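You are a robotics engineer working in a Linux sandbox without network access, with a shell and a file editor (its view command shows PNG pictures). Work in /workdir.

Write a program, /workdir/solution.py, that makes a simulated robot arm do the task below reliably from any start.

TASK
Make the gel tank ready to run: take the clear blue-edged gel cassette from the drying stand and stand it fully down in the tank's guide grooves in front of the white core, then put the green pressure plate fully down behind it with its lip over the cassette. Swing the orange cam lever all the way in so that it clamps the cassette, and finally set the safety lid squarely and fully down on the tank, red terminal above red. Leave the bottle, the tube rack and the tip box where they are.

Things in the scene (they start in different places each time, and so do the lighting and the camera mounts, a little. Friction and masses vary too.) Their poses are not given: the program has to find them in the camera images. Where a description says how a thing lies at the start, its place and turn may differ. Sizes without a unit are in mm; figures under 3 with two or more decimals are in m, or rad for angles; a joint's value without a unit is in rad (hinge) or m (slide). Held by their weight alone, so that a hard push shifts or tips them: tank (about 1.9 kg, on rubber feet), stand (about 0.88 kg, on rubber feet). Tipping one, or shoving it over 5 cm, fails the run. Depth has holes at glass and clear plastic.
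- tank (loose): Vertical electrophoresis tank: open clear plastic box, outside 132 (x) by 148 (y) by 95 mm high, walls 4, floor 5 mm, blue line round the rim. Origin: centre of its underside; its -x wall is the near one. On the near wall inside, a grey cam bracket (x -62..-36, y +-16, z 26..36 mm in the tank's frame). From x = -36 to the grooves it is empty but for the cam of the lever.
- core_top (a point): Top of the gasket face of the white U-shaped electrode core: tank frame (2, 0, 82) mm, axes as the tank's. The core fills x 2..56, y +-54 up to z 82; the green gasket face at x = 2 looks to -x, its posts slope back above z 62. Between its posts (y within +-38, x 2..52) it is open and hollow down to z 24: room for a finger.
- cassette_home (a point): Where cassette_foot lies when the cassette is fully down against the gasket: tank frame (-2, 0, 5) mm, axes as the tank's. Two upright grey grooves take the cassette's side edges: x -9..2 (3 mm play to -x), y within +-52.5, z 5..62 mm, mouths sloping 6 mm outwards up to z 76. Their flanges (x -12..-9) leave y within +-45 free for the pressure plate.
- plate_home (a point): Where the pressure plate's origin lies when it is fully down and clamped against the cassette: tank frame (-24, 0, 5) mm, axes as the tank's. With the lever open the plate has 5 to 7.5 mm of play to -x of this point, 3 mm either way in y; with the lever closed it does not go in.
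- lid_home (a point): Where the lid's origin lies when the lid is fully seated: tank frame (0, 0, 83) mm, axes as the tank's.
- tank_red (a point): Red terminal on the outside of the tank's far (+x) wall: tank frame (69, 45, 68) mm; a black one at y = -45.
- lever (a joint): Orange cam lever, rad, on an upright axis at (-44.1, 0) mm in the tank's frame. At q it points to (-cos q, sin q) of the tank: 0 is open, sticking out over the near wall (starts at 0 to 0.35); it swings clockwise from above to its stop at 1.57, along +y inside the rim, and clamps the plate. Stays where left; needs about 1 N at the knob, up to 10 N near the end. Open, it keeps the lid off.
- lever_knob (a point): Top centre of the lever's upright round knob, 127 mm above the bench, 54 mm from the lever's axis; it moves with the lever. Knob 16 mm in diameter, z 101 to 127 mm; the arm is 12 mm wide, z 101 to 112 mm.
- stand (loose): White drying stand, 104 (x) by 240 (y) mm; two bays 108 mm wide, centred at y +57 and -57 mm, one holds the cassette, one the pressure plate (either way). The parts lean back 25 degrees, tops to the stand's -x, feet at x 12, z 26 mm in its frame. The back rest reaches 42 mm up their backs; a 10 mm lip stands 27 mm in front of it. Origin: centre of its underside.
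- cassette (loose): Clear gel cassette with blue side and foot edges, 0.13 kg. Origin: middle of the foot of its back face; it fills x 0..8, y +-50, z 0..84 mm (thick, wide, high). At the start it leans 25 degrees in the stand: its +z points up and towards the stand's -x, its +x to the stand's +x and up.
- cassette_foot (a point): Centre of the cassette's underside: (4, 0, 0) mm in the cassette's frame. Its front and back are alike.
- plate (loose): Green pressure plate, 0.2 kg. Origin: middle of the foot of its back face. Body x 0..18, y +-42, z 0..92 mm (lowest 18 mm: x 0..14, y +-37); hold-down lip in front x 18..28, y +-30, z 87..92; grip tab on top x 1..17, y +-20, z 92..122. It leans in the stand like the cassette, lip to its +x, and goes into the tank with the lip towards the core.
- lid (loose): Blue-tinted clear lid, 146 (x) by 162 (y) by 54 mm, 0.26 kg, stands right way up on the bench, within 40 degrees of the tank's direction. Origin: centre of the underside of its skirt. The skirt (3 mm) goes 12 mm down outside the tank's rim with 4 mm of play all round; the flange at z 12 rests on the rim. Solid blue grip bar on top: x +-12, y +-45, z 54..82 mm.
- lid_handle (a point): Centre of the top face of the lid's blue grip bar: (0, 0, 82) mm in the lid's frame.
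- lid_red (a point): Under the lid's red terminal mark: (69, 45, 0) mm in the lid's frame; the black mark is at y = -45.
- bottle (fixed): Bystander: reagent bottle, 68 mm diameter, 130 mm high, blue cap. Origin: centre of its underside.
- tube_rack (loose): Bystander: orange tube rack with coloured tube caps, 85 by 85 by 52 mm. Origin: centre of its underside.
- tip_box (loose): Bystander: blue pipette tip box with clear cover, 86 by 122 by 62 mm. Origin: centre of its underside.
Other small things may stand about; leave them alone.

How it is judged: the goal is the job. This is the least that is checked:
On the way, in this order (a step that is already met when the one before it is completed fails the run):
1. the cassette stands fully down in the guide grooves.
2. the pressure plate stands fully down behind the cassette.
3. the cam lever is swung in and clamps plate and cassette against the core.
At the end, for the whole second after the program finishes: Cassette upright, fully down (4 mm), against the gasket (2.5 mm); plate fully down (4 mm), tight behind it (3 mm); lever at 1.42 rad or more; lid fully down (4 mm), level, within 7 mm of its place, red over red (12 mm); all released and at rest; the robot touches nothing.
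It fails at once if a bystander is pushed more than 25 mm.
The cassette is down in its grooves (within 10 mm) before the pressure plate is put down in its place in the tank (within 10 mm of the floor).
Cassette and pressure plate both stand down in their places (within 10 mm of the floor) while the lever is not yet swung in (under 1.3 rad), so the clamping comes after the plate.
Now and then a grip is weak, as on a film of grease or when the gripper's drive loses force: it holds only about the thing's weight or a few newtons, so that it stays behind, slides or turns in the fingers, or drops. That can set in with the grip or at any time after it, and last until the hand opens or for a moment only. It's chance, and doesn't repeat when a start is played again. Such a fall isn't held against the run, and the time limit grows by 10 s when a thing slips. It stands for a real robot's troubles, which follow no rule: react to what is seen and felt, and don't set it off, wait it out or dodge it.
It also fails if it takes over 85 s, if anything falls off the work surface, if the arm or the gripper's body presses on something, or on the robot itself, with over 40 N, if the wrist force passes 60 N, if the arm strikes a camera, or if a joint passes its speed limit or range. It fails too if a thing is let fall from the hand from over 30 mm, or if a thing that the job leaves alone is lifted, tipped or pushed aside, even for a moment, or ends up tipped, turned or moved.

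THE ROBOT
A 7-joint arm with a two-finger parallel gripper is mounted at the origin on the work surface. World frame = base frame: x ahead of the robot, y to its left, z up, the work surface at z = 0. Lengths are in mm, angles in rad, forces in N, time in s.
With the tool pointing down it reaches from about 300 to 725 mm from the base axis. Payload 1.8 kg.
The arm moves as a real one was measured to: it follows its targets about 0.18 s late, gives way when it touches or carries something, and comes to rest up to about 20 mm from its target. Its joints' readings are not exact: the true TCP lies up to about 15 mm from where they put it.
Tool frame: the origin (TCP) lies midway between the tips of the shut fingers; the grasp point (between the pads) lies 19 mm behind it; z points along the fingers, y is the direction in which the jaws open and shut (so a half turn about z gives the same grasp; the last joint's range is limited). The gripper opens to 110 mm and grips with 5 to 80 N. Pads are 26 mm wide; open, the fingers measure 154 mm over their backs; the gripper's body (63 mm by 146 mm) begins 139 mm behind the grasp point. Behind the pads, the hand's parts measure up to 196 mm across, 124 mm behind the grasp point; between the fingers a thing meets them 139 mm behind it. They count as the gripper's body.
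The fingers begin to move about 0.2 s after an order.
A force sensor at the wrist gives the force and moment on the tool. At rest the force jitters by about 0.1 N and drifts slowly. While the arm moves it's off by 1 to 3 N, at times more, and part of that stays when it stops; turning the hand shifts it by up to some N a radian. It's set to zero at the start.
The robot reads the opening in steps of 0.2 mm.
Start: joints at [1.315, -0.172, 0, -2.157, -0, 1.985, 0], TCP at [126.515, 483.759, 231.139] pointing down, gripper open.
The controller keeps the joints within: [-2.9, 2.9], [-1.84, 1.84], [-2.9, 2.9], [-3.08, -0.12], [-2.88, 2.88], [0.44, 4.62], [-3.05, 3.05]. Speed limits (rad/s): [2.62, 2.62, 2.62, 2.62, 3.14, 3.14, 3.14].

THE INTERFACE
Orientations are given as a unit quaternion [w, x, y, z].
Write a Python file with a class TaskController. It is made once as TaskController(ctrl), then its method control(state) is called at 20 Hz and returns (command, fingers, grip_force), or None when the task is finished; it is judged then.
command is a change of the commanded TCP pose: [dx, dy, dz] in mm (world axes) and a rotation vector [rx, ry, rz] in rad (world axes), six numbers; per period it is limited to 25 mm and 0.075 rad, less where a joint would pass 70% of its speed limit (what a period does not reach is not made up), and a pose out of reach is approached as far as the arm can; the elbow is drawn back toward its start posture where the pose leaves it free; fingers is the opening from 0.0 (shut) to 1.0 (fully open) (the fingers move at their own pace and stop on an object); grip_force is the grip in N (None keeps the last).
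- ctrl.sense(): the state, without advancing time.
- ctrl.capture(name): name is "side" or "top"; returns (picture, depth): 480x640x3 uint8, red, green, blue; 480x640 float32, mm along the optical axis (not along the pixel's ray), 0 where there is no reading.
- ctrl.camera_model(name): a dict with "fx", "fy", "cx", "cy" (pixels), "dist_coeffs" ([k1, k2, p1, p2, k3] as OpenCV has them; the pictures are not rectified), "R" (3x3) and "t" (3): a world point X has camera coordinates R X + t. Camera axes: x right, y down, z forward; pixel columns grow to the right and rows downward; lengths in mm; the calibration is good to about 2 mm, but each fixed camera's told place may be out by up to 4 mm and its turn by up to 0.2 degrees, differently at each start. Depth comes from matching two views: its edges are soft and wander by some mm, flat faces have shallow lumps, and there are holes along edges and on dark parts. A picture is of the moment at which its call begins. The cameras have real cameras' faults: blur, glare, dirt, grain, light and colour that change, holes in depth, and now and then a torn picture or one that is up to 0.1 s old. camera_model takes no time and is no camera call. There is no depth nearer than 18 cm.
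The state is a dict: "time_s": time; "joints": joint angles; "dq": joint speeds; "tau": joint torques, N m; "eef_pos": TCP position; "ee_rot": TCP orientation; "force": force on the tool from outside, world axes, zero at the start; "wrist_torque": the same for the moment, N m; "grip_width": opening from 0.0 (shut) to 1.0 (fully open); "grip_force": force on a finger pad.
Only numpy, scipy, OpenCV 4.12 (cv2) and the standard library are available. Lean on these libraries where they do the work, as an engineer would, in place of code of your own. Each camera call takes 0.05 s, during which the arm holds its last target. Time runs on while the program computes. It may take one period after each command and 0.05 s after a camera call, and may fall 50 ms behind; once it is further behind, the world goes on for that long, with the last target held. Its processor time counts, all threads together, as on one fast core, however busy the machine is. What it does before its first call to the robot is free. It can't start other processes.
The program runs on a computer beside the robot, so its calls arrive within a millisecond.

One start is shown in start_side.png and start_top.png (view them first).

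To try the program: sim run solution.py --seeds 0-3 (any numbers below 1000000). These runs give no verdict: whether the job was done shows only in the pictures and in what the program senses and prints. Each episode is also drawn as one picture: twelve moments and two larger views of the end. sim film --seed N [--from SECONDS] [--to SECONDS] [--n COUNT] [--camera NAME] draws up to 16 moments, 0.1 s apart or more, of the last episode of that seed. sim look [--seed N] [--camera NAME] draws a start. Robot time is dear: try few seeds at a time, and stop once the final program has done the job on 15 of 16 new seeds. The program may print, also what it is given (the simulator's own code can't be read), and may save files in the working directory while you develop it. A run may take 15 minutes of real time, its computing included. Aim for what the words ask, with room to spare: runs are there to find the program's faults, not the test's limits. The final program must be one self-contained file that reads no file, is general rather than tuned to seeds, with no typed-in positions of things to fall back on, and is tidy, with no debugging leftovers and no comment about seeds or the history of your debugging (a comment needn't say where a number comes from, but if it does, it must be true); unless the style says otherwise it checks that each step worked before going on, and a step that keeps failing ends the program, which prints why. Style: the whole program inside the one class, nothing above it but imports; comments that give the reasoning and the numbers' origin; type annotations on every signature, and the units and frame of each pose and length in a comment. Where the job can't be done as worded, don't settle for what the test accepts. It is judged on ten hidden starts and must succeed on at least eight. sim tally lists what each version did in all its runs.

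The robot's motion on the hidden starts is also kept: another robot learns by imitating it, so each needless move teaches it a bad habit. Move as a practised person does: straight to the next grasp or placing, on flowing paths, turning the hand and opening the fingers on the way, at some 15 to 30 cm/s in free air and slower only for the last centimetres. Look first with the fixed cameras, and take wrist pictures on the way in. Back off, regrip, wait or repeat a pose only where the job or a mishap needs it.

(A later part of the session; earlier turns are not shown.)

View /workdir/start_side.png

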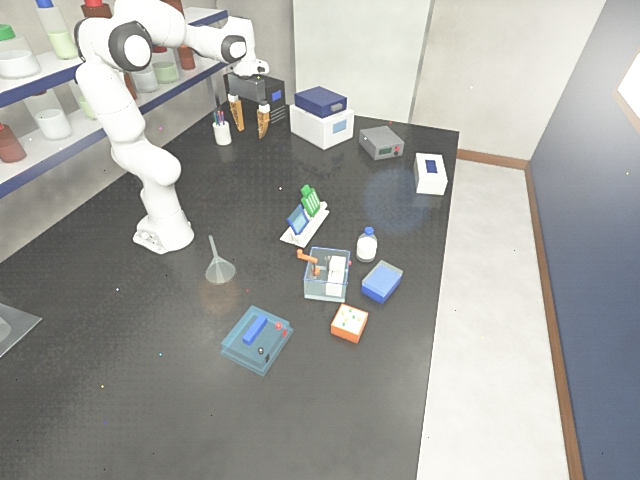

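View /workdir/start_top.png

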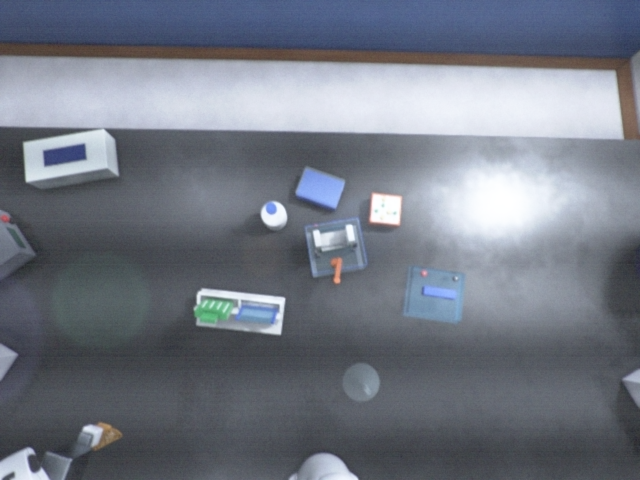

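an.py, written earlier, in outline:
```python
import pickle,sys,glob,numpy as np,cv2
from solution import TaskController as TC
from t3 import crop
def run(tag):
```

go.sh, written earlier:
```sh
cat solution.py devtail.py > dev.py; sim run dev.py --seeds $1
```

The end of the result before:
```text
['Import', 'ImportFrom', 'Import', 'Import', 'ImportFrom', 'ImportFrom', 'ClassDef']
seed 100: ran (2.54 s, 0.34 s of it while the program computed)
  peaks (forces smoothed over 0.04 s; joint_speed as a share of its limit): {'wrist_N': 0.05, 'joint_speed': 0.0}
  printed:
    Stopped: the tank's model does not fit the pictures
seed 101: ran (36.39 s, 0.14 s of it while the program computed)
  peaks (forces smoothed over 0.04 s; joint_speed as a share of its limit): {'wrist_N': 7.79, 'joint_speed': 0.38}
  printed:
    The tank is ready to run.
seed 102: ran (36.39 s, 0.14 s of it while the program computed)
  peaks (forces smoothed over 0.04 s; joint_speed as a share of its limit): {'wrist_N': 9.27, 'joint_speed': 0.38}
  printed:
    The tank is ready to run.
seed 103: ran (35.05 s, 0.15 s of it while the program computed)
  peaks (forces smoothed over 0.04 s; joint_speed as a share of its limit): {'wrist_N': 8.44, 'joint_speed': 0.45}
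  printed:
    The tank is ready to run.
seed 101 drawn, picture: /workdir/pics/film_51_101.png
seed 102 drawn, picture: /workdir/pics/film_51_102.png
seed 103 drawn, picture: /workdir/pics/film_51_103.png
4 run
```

```bash
cd /workdir && sh go.sh 100; cat t3.py | head -40; cat grab.py; ls
```

```text
seed 100: ran (2.57 s, 0.37 s of it while the program computed)
  peaks (forces smoothed over 0.04 s; joint_speed as a share of its limit): {'wrist_N': 0.05, 'joint_speed': 0.0}
  printed:
    Stopped: the tank's model does not fit the pictures
    tag 560227 t=1.0 [ 6.  6.  1.  0. 18. -7.  2.] [0. 0. 0.]
1 run
import numpy as np,cv2,time,sys
from v import load
from solution import TaskController as TC
np.set_printoptions(precision=2,suppress=True,linewidth=220)
class Mock:
    def __init__(s,d): s.d=d; s.i=0
    def sense(s): return s.d['state']
    def camera_model(s,n): return s.d[n+'_m']
    def capture(s,n): s.i+=1; return s.d[n][s.i%3]
def draw(t,im,cam,solids,col,x0,y0,f):
    for V in solids:
        uv=t.project(cam,V)[0]; h=cv2.convexHull(((uv-[x0,y0]+.5)*f*16).astype(np.int32)); cv2.polylines(im,[h],True,col,1,cv2.LINE_AA,4)
def crop(t,rgb,cam,P,solids,r=40,f=6,hid=()):
    x0,y0=(t.project(cam,np.array([P],float))[0][0]-r).astype(int)
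    im=cv2.getRectSubPix(np.ascontiguousarray(rgb[...,::-1]),(2*r,2*r),(x0+r-.5,y0+r-.5)); im=(im*(240/np.percentile(im,99))).clip(0,255).astype(np.uint8)
    im=cv2.resize(im,None,fx=f,fy=f,interpolation=cv2.INTER_CUBIC); draw(t,im,cam,hid,(0,255,255),x0,y0,f); draw(t,im,cam,solids,(0,0,255),x0,y0,f); return im
if __name__=='__main__':
  ims=[]
  for k in range(12):
    d=load(k); t=TC(Mock(d)); t.state=d['state']; t0=time.process_time(); t.survey()
    print(k,'%.2f'%(time.process_time()-t0),np.array(t.shares),'%.2f'%t.lever,t.total[21:],t.hand()[:3,3]-d['state']['eef_pos'])
    H={c:np.dstack([(60+300*t.photograph(c,3)['blue']).clip(0,255)]*3).astype(np.uint8) for c in('top','side')}
    if k in(1,2,5,6,10):
      ims.append(np.hstack([crop(t,I,c,t.apply(t.things['cassette'],[0,0,42]),t.solids('cassette',t.things['cassette']),26,7) for c in('top','side') for I in (d[c][0][0],H[c])]))
  cv2.imwrite('a.png',np.vstack(ims))
import numpy as np, pickle, os, time
class TaskController:
    def __init__(self, ctrl):
        self.c=ctrl
    def control(self, s):
        d={'state':s}
        for n in ('top','side'):
            d[n]=[self.c.capture(n) for _ in range(4)]
            d[n+'_m']=self.c.camera_model(n)
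        k=len(os.listdir('/workdir/data'))
        pickle.dump(d,open(f'/workdir/data/g{k}_{os.getpid()}.pkl','wb'))
        print(k,s,d['top_m'],d['side_m'])
        return None
a.png
all_side.png
all_top.png
an.py
arm.py
b.png
bt.py
bun.py
c.png
d2
data
dev.py
devtail.py
dips.py
fitarm.py
go.sh
grab.py
hub.py
idn.py
idn2.py
idn3.py
idn4.py
idn5.py
inj.py
keep
mv.py
negtest.py
p.npy
per.py
pics
pl.py
rec.py
runs
sl.py
solution.py
start_side.png
start_top.png
t1.py
t2.py
t3.py
t6.py
t7.py
t8.py
tune.py
v.py
v1.py
v2.py
v3.py
v4.py
v5.py
v7.py
x.npy
```

```bash
cd /workdir && cat > sv.py <<'E'
import sys,pickle,numpy as np,cv2
from an import run,shots,TC
from t3 import crop
class M:
    def __init__(s,d,S): s.d=d; s.S=S; s.i=-1
    def sense(s): return s.S[0]['state']
    def camera_model(s,n): return s.d['m'][n]
    def capture(s,n):
        s.i+=1; x=s.S[s.i%len(s.S)]; assert x['cam']==n; return x['rgb'],x['depth'].astype(np.float32)
class T(TC):
    def fit_scene(s):
        s.rough=dict(s.things); r=super().fit_scene(); print({k:round(float(v),2) for k,v in r.items()}); return r
if __name__=='__main__':
    d,_=run(sys.argv[1]); S=shots(sys.argv[1]); t=T(M(d,S[:18]))
    try: t.survey()
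    except Exception as e: print(e)
    for n in('tank','lid'): print(n,t.rough[n][:2,3],t.things[n][:2,3],[np.degrees(np.arctan2(p[n][1,0],p[n][0,0])) for p in(t.rough,t.things)])
    ims=[]
    for c,k in(('side',0),('top',3)):
        H=np.dstack([(t.views[c].channels['clear']*255)]*3).astype(np.uint8)
        ims.append(np.hstack([crop(t,I,c,t.apply(t.things['tank'],[0,0,50]),t.solids('tank',p['tank']),80,3) for I,p in((S[k]['rgb'],t.things),(H,t.rough),(H,t.things))]+[cv2.resize(S[k]['rgb'][...,::-1],(640,480))]))
    cv2.imwrite('a.png',np.vstack(ims))
E
python3 sv.py 560227
```

View /workdir/a.png

```text
{'cassette': 1.0, 'tank': 0.45, 'plate': 0.69, 'lid': 0.99}
{'cassette': 1.0, 'tank': 0.45, 'plate': 0.65, 'lid': 0.98}
{'cassette': 1.0, 'tank': 0.47, 'plate': 0.65, 'lid': 0.99}
the tank's model does not fit the pictures
tank [ 584. -218.] [ 592.1 -217.5] [np.float64(0.0), np.float64(2.077666924062848)]
lid [ 592. -218.] [ 599.1 -226.3] [np.float64(0.0), np.float64(2.521015660175897)]
```

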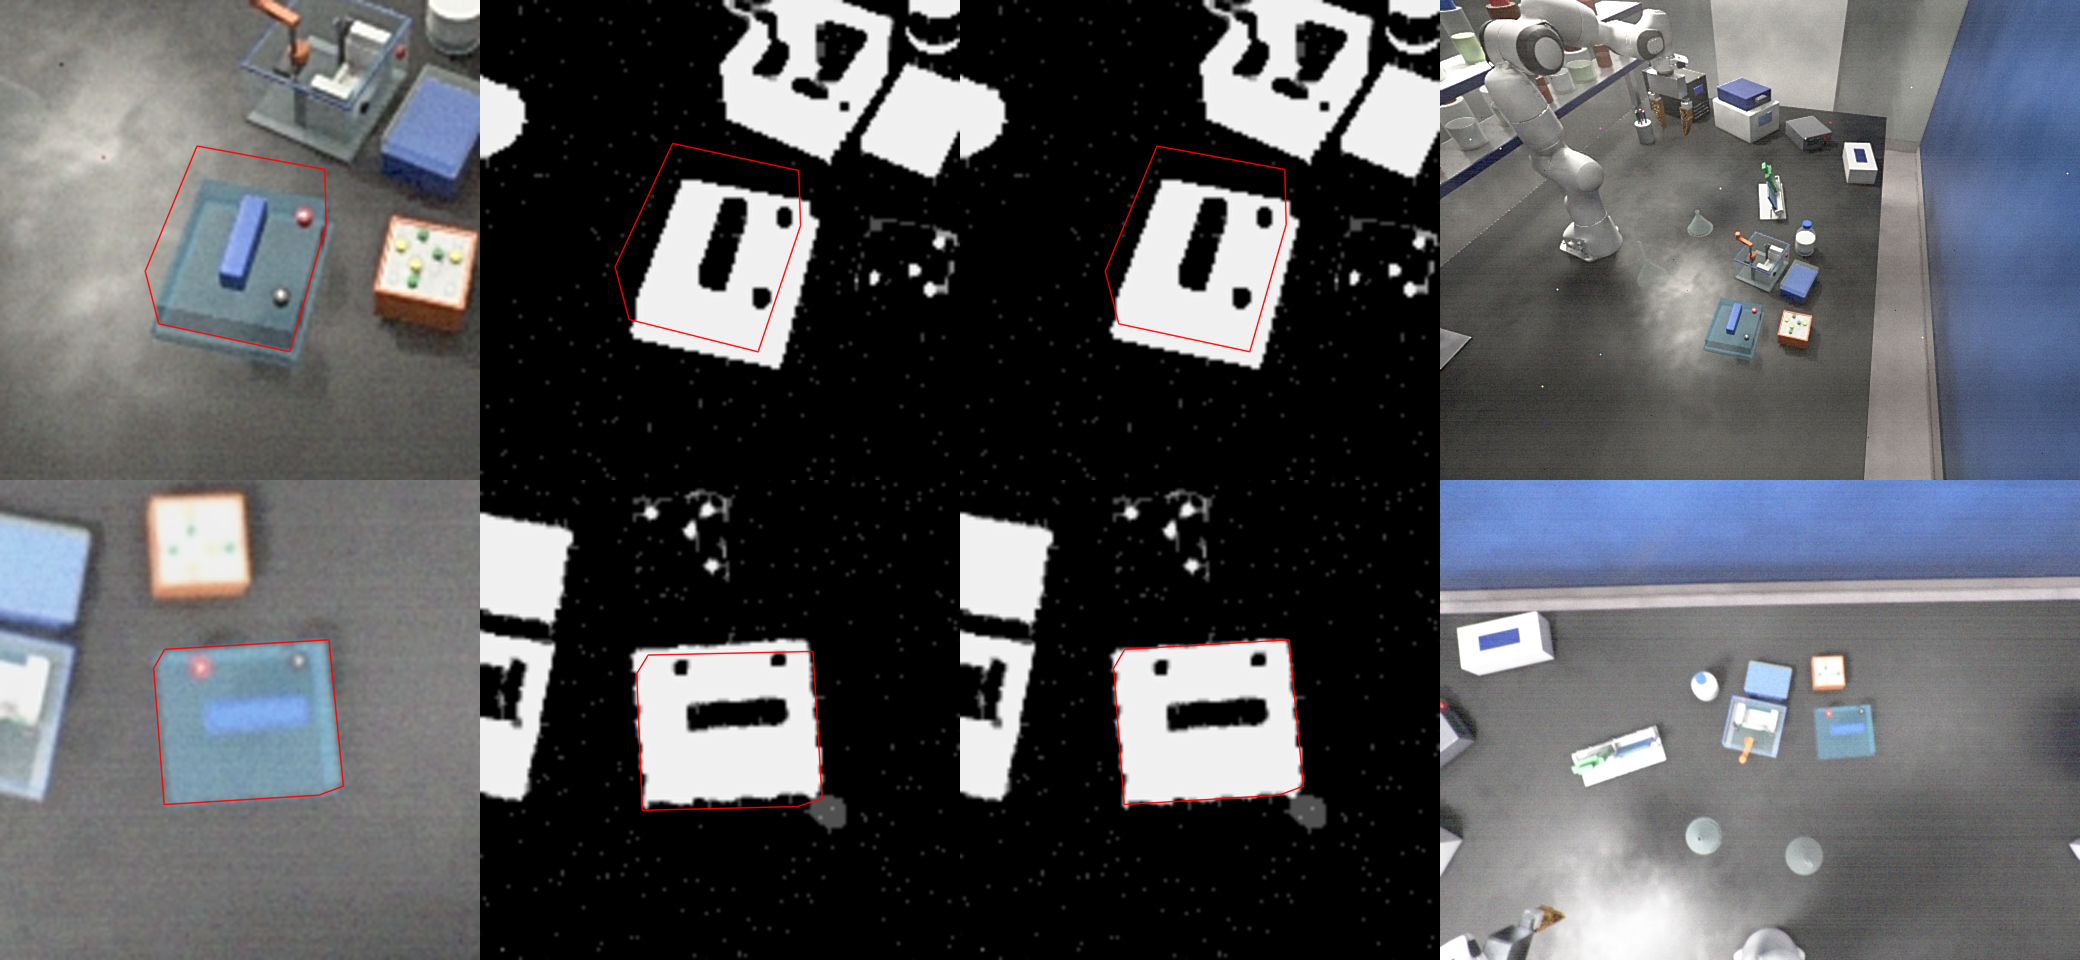

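```bash
cd /workdir && cat v.py | head -12; mkdir -p sdata; cat > grab2.py <<'E'
import numpy as np, pickle
class TaskController:
    def __init__(self, ctrl): self.c=ctrl
    def control(self, s):
        d={'state':s}
        for n in ('side','top'):
            d[n]=[(a,b.astype(np.uint16)) for a,b in (self.c.capture(n) for _ in range(3))]; d[n+'_m']=self.c.camera_model(n)
        pickle.dump(d,open('/workdir/sdata/%06d.pkl'%(abs(d['top_m']['t'][0]*1e3+d['top_m']['t'][2]*1e4)%1e6),'wb'))
E
sim run grab2.py --seeds 200-223 | tail -1
cat > sm.py <<'E'
import glob,os,pickle,numpy as np,cv2,time
from an import run,shots,TC
from t3 import Mock
def scenes():
    for f in sorted(glob.glob('sdata/*')):
        d=pickle.load(open(f,'rb'))
        for n in('side','top'): d[n]=[(a,b.astype(np.float32)) for a,b in d[n]]
        yield f[6:12],d
    for tag in sorted(os.listdir('runs')):
        m=run(tag)[0]['m']; S=pickle.load(open(f'runs/{tag}/s000.pkl','rb'))[:6]; d={'state':S[0]['state']}
        for n in('side','top'): d[n]=[(s['rgb'],s['depth'].astype(np.float32)) for s in S if s['cam']==n]; d[n+'_m']=m[n]
        yield tag,d
def maps(t,name,mode):
    cell=4.; x,y=np.meshgrid(np.arange(200,850,cell),np.arange(-650,650,cell),indexing='ij')
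    plan=t.sample(t.views['top'],'clear',np.dstack([x,y,np.full_like(x,80)]))
    if mode==0: plan[::2]+=.1
    u,v=np.mgrid[-30:31,-30:31]*cell; R=[]
    for yaw in np.radians(np.arange(-72,73,6)):
        a,b=u*np.cos(yaw)+v*np.sin(yaw),np.abs(v*np.cos(yaw)-u*np.sin(yaw))
        out=np.maximum(np.abs(a)-66,b-74) if name=='tank' else np.maximum(np.abs(a)-70,b-78)
        sol=((np.abs(a-29)<27)&(b<54))|((a<-34)&(a>-66)&(b<12)) if name=='tank' else (np.abs(a)<12)&(b<45)
        p=(out<0)&~sol
        if mode==0: R.append(cv2.matchTemplate(plan,p.astype(np.float32),cv2.TM_CCOEFF_NORMED))
        else:
            ring=(out>4)&(out<20); K=p/p.sum()-.5*ring/ring.sum()-.5*sol/sol.sum(); R.append(cv2.matchTemplate(plan,K.astype(np.float32),cv2.TM_CCORR))
    R=np.array(R); X,Y=x[30:-30,30:-30],y[30:-30,30:-30]; S=R.max(0); o=[]
    for _ in range(2):
        i=np.unravel_index(S.argmax(),S.shape); o.append('%.2f (%4d %4d %3d)'%(S[i],X[i],Y[i],-72+6*R[:,i[0],i[1]].argmax())); S=np.where(np.hypot(X-X[i],Y-Y[i])<90,-1,S)
    return ' '.join(o)
class T(TC):
    def fit_scene(s):
        s.rough=dict(s.things); s.sup=super().fit_scene(); return s.sup
if __name__=='__main__':
  for tag,d in scenes():
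    t=T(Mock(d)); t.sup={}
    try: t.survey(); e=''
    except Exception as x: e=str(x)
    print(tag,[round(float(t.sup.get(k,0)),2) for k in('tank','lid','cassette','plate')],'T',maps(t,'tank',0),'L',maps(t,'lid',0),'|| T',maps(t,'tank',1),'L',maps(t,'lid',1),e)
E
python3 sm.py
```

```text
import pickle,glob,numpy as np,cv2
def load(k): return pickle.load(open(glob.glob(f'/workdir/data/g{k}_*.pkl')[0],'rb'))
if __name__=='__main__':
  for n in ('top','side'):
    ims=[load(k)[n][0][0] for k in range(12)]
    cv2.imwrite(f'all_{n}.png',np.vstack([np.hstack(ims[i*3:i*3+3]) for i in range(4)])[...,::-1])
24 run
101035 [0.96, 0.99, 1.0, 0.88] T 0.77 ( 604  -26  -6) 0.72 ( 540 -342 -36) L 0.86 ( 548 -346 -36) 0.70 ( 612  -26  -6) || T 0.72 ( 604  -26  -6) 0.56 ( 540 -342 -36) L 0.75 ( 552 -350 -36) 0.68 ( 616  -26  -6) 
211837 [0.95, 0.96, 1.0, 0.91] T 0.78 ( 608   -2 -12) 0.72 ( 500  258  24) L 0.90 ( 508  262  24) 0.78 ( 620   -6 -12) || T 0.71 ( 612   -6 -12) 0.56 ( 500  258  24) L 0.80 ( 508  266  24) 0.67 ( 620  -10 -12) 
295536 [0.91, 0.99, 1.0, 1.0] T 0.82 ( 512  -90  12) 0.69 ( 532 -318 -12) L 0.88 ( 540 -318  -6) 0.75 ( 520  -90  12) || T 0.78 ( 512  -90  12) 0.51 ( 532 -318 -12) L 0.78 ( 540 -318  -6) 0.64 ( 524  -86  12) 
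306226 [0.85, 0.88, 1.0, 0.94] T 0.79 ( 584    2  12) 0.68 ( 528  206 -24) L 0.92 ( 532  202 -24) 0.75 ( 592    2  12) || T 0.76 ( 584    2  12) 0.52 ( 560  270  66) L 0.83 ( 532  202 -24) 0.68 ( 596    2  12) 
348536 [0.95, 0.99, 1.0, 1.0] T 0.83 ( 524  -18   6) 0.63 ( 448 -398  12) L 0.89 ( 452 -390  12) 0.77 ( 532  -18   6) || T 0.78 ( 528  -18   6) 0.51 ( 472 -466 -72) L 0.77 ( 452 -394  12) 0.65 ( 540  -18   6) 
364431 [0.69, 0.97, 0.96, 0.94] T 0.69 ( 476  178  -6) 0.67 ( 636  -82   6) L 0.94 ( 480  174  -6) 0.64 ( 648  -82   6) || T 0.68 ( 640  -82   6) 0.49 ( 476  174  -6) L 0.81 ( 480  178  -6) 0.68 ( 652  -82   6) 
392122 [0.87, 0.93, 0.97, 0.86] T 0.84 ( 508  126   6) 0.70 ( 516  342  18) L 0.87 ( 524  342  18) 0.76 ( 516  126   6) || T 0.80 ( 508  126   6) 0.53 ( 516  342  18) L 0.76 ( 528  346  18) 0.63 ( 520  126   6) 
423244 [0.95, 0.97, 0.96, 1.0] T 0.81 ( 588  -58  -6) 0.70 ( 520  226   6) L 0.92 ( 528  222   6) 0.77 ( 596  -58  -6) || T 0.76 ( 588  -58  -6) 0.52 ( 520  222  12) L 0.83 ( 528  226   6) 0.66 ( 600  -62  -6) 
432138 [0.84, 0.92, 0.98, 1.0] T 0.82 ( 560   74   6) 0.70 ( 520  286  12) L 0.91 ( 528  282  12) 0.78 ( 564   74   6) || T 0.78 ( 560   74   6) 0.51 ( 520  282  12) L 0.81 ( 528  286  12) 0.66 ( 572   74   6) 
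438711 [0.91, 0.98, 0.91, 0.85] T 0.81 ( 564  -38  -6) 0.69 ( 540 -282 -12) L 0.90 ( 548 -278  -6) 0.78 ( 572  -42  -6) || T 0.75 ( 568  -38  -6) 0.50 ( 540 -278 -12) L 0.81 ( 548 -282  -6) 0.66 ( 576  -42  -6) 
466147 [0.9, 0.91, 0.96, 1.0] T 0.81 ( 584   -2   0) 0.68 ( 448  190   6) L 0.93 ( 452  186   6) 0.75 ( 588   -6   6) || T 0.78 ( 580   -2   0) 0.49 ( 520  194   6) L 0.82 ( 452  190   6) 0.65 ( 592   -2   0) 
496289 [0.95, 0.95, 0.97, 0.93] T 0.83 ( 536   70  12) 0.64 ( 516  346 -12) L 0.89 ( 520  338 -18) 0.79 ( 540   70  12) || T 0.78 ( 536   70  12) 0.52 ( 544  418  72) L 0.77 ( 520  342 -18) 0.65 ( 548   70  12) 
499059 [0.88, 0.92, 0.93, 0.81] T 0.75 ( 624   98   0) 0.72 ( 488  306  36) L 0.89 ( 496  310  36) 0.65 ( 628   98   0) || T 0.77 ( 624   98   0) 0.56 ( 488  306  36) L 0.79 ( 496  314  36) 0.67 ( 632   98   0) 
500183 [0.92, 1.0, 0.97, 0.95] T 0.76 ( 632  -94  12) 0.68 ( 548 -342 -18) L 0.85 ( 556 -342 -12) 0.77 ( 644  -94  12) || T 0.68 ( 632  -94   6) 0.50 ( 552 -342 -18) L 0.73 ( 560 -346 -12) 0.69 ( 644  -94  12) 
503032 [0.95, 1.0, 1.0, 0.96] T 0.74 ( 568  -50   0) 0.65 ( 536 -242  -6) L 0.84 ( 540 -238  -6) 0.67 ( 572  -50   0) || T 0.79 ( 564  -50   0) 0.51 ( 536 -238  -6) L 0.82 ( 544 -238  -6) 0.66 ( 576  -50   0) 
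527428 [0.93, 0.99, 1.0, 0.68] T 0.81 ( 536  114   0) 0.71 ( 536 -186  -6) L 0.92 ( 544 -182  -6) 0.74 ( 540  114   6) || T 0.78 ( 536  114   0) 0.54 ( 536 -182  -6) L 0.82 ( 544 -186  -6) 0.65 ( 548  114   6) 
569220 [0.93, 0.97, 1.0, 0.89] T 0.73 ( 612   22  -6) 0.64 ( 460 -254  18) L 0.92 ( 460 -250  18) 0.65 ( 620   18   0) || T 0.75 ( 612   22  -6) 0.52 ( 484 -326 -72) L 0.82 ( 460 -250  18) 0.67 ( 624   22  -6) 
599109 [0.95, 0.95, 1.0, 0.97] T 0.85 ( 516  110   0) 0.71 ( 504  390  36) L 0.86 ( 516  394  36) 0.77 ( 524  110   0) || T 0.82 ( 516  110   0) 0.54 ( 508  390  36) L 0.76 ( 516  398  30) 0.66 ( 528  114   0) 
638322 [0.92, 0.97, 1.0, 0.97] T 0.83 ( 548  -14 -12) 0.66 ( 540 -238  12) L 0.92 ( 544 -234  18) 0.76 ( 552  -14  -6) || T 0.77 ( 548  -14 -12) 0.51 ( 568 -310 -72) L 0.82 ( 544 -234  12) 0.62 ( 560  -18 -12) 
660266 [0.93, 0.99, 0.88, 0.85] T 0.80 ( 576  110 -12) 0.71 ( 564 -218 -24) L 0.89 ( 568 -222 -24) 0.76 ( 580  110 -12) || T 0.74 ( 576  110 -12) 0.53 ( 596 -150  72) L 0.74 ( 572 -226 -24) 0.63 ( 588  110 -12) 
675452 [0.85, 0.9, 1.0, 0.94] T 0.80 ( 568  -42  -6) 0.71 ( 532  198  12) L 0.91 ( 536  198   6) 0.75 ( 576  -42  -6) || T 0.75 ( 568  -42  -6) 0.54 ( 532  194  12) L 0.82 ( 540  198   6) 0.67 ( 580  -42  -6) 
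737602 [0.82, 0.95, 0.98, 0.86] T 0.84 ( 556   62  12) 0.67 ( 492  330  12) L 0.90 ( 500  330   6) 0.79 ( 564   66  12) || T 0.78 ( 556   62  12) 0.48 ( 492  330  12) L 0.80 ( 500  330   6) 0.67 ( 568   66  12) 
772073 [0.95, 0.96, 0.98, 0.97] T 0.82 ( 560  -22   0) 0.69 ( 544  290   0) L 0.91 ( 552  290  -6) 0.77 ( 568  -26   6) || T 0.76 ( 564  -22   0) 0.48 ( 548  290  -6) L 0.82 ( 552  290  -6) 0.65 ( 572  -26   0) 
824550 [0.88, 0.91, 0.94, 0.9] T 0.84 ( 548   94   0) 0.67 ( 508  358   6) L 0.91 ( 512  354   6) 0.78 ( 556   98   0) || T 0.80 ( 548   94   0) 0.47 ( 504  354  12) L 0.80 ( 512  354   6) 0.65 ( 560   98   0) 
266285 [0.94, 0.92, 1.0, 0.94] T 0.85 ( 520   74 -12) 0.67 ( 504  390   0) L 0.89 ( 508  386   0) 0.77 ( 524   74 -12) || T 0.79 ( 520   74 -12) 0.44 ( 500  386   0) L 0.81 ( 508  386   0) 0.64 ( 532   74 -12) 
292120 [0.88, 0.88, 0.95, 0.91] T 0.76 ( 572  110  -6) 0.66 ( 500  350  -6) L 0.90 ( 504  346 -12) 0.72 ( 580  110  -6) || T 0.73 ( 576  114 -12) 0.49 ( 524  422  72) L 0.79 ( 504  346 -12) 0.66 ( 584  110  -6) 
455181 [0.95, 0.99, 0.95, 0.71] T 0.84 ( 524  -22  -6) 0.71 ( 556 -254 -24) L 0.87 ( 564 -254 -18) 0.78 ( 528  -22  -6) || T 0.79 ( 524  -22  -6) 0.55 ( 556 -254 -24) L 0.77 ( 568 -258 -18) 0.64 ( 536  -22  -6) 
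458459 [0.86, 0.92, 1.0, 0.97] T 0.84 ( 524  118  -6) 0.67 ( 480  358   6) L 0.91 ( 484  354   6) 0.77 ( 532  118  -6) || T 0.79 ( 524  118  -6) 0.46 ( 480  358   6) L 0.80 ( 488  354   6) 0.64 ( 536  118 -12) 
471324 [0.9, 0.92, 0.94, 1.0] T 0.82 ( 580  -74  -6) 0.67 ( 520 -358   0) L 0.89 ( 528 -354   0) 0.79 ( 588  -74   0) || T 0.77 ( 580  -74  -6) 0.46 ( 524 -358  -6) L 0.80 ( 528 -354   0) 0.67 ( 592  -74   0) 
486377 [0.86, 0.91, 0.96, 0.94] T 0.82 ( 564  130  12) 0.68 ( 504  366   0) L 0.90 ( 508  362  -6) 0.79 ( 572  130  12) || T 0.76 ( 564  130  12) 0.46 ( 500  362   0) L 0.81 ( 508  362   0) 0.68 ( 576  130  12) 
489350 [0.96, 1.0, 0.97, 0.96] T 0.82 ( 532   -6   6) 0.69 ( 520 -214  -6) L 0.92 ( 528 -214  -6) 0.78 ( 536   -6   6) || T 0.75 ( 532   -6   6) 0.50 ( 520 -214  -6) L 0.83 ( 528 -214  -6) 0.63 ( 544   -2   6) 
501726 [0.85, 0.91, 0.98, 0.94] T 0.78 ( 592   54 -12) 0.70 ( 512  270   0) L 0.92 ( 516  266   0) 0.70 ( 600   50 -12) || T 0.75 ( 596   54 -12) 0.50 ( 512  270   0) L 0.83 ( 516  270   0) 0.66 ( 608   50 -12) 
502277 [0.87, 0.9, 1.0, 0.93] T 0.83 ( 552   86 -12) 0.67 ( 496  294 -12) L 0.93 ( 500  290 -12) 0.75 ( 560   86 -12) || T 0.80 ( 552   86 -12) 0.51 ( 520  366  72) L 0.83 ( 500  290 -12) 0.64 ( 564   86 -12) 
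508160 [0.95, 0.99, 0.8, 0.78] T 0.82 ( 548  -86   6) 0.69 ( 440 -358 -24) L 0.88 ( 448 -358 -24) 0.75 ( 556  -86   6) || T 0.78 ( 548  -86   6) 0.53 ( 476 -286  72) L 0.77 ( 452 -362 -24) 0.64 ( 560  -86   6) 
560227 [0.46, 0.99, 1.0, 0.69] T 0.72 ( 584 -218   0) 0.69 ( 604   30 -12) L 0.91 ( 592 -214   0) 0.59 ( 724   -2  72) || T 0.76 ( 604   30 -12) 0.54 ( 588 -214   0) L 0.83 ( 596 -218   0) 0.65 ( 616   26 -12) the tank's model does not fit the pictures
621857 [0.96, 0.76, 0.79, 0.97] T 0.81 ( 512 -118 -12) 0.65 ( 556 -342   6) L 0.89 ( 560 -334  12) 0.79 ( 516 -118 -12) || T 0.73 ( 512 -118 -12) 0.49 ( 584 -414 -72) L 0.77 ( 564 -338  12) 0.66 ( 524 -118 -12) 
627945 [0.91, 0.99, 1.0, 0.83] T 0.74 ( 624  110  12) 0.70 ( 524 -242 -12) L 0.91 ( 532 -242 -12) 0.69 ( 636  114  12) || T 0.73 ( 628  110  12) 0.53 ( 524 -242 -12) L 0.82 ( 532 -246 -12) 0.68 ( 636  114  12) 
677472 [0.86, 0.91, 1.0, 0.84] T 0.82 ( 576  -22  -6) 0.71 ( 544  194   0) L 0.93 ( 548  194   0) 0.78 ( 584  -22  -6) || T 0.76 ( 576  -22  -6) 0.52 ( 544  194   0) L 0.84 ( 552  198   0) 0.67 ( 588  -22  -6) 
694371 [0.88, 0.97, 1.0, 0.97] T 0.85 ( 524  -50   0) 0.69 ( 460  366  30) L 0.88 ( 468  366  24) 0.77 ( 532  -50   0) || T 0.83 ( 524  -50   0) 0.52 ( 500  294 -66) L 0.78 ( 468  370  24) 0.65 ( 536  -50   0) 
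780193 [0.93, 0.9, 0.98, 0.82] T 0.81 ( 608  -50 -12) 0.70 ( 496  206   0) L 0.94 ( 496  202   0) 0.78 ( 616  -50 -12) || T 0.75 ( 608  -50 -12) 0.50 ( 492  206   0) L 0.86 ( 500  206   0) 0.67 ( 620  -54 -12)
```

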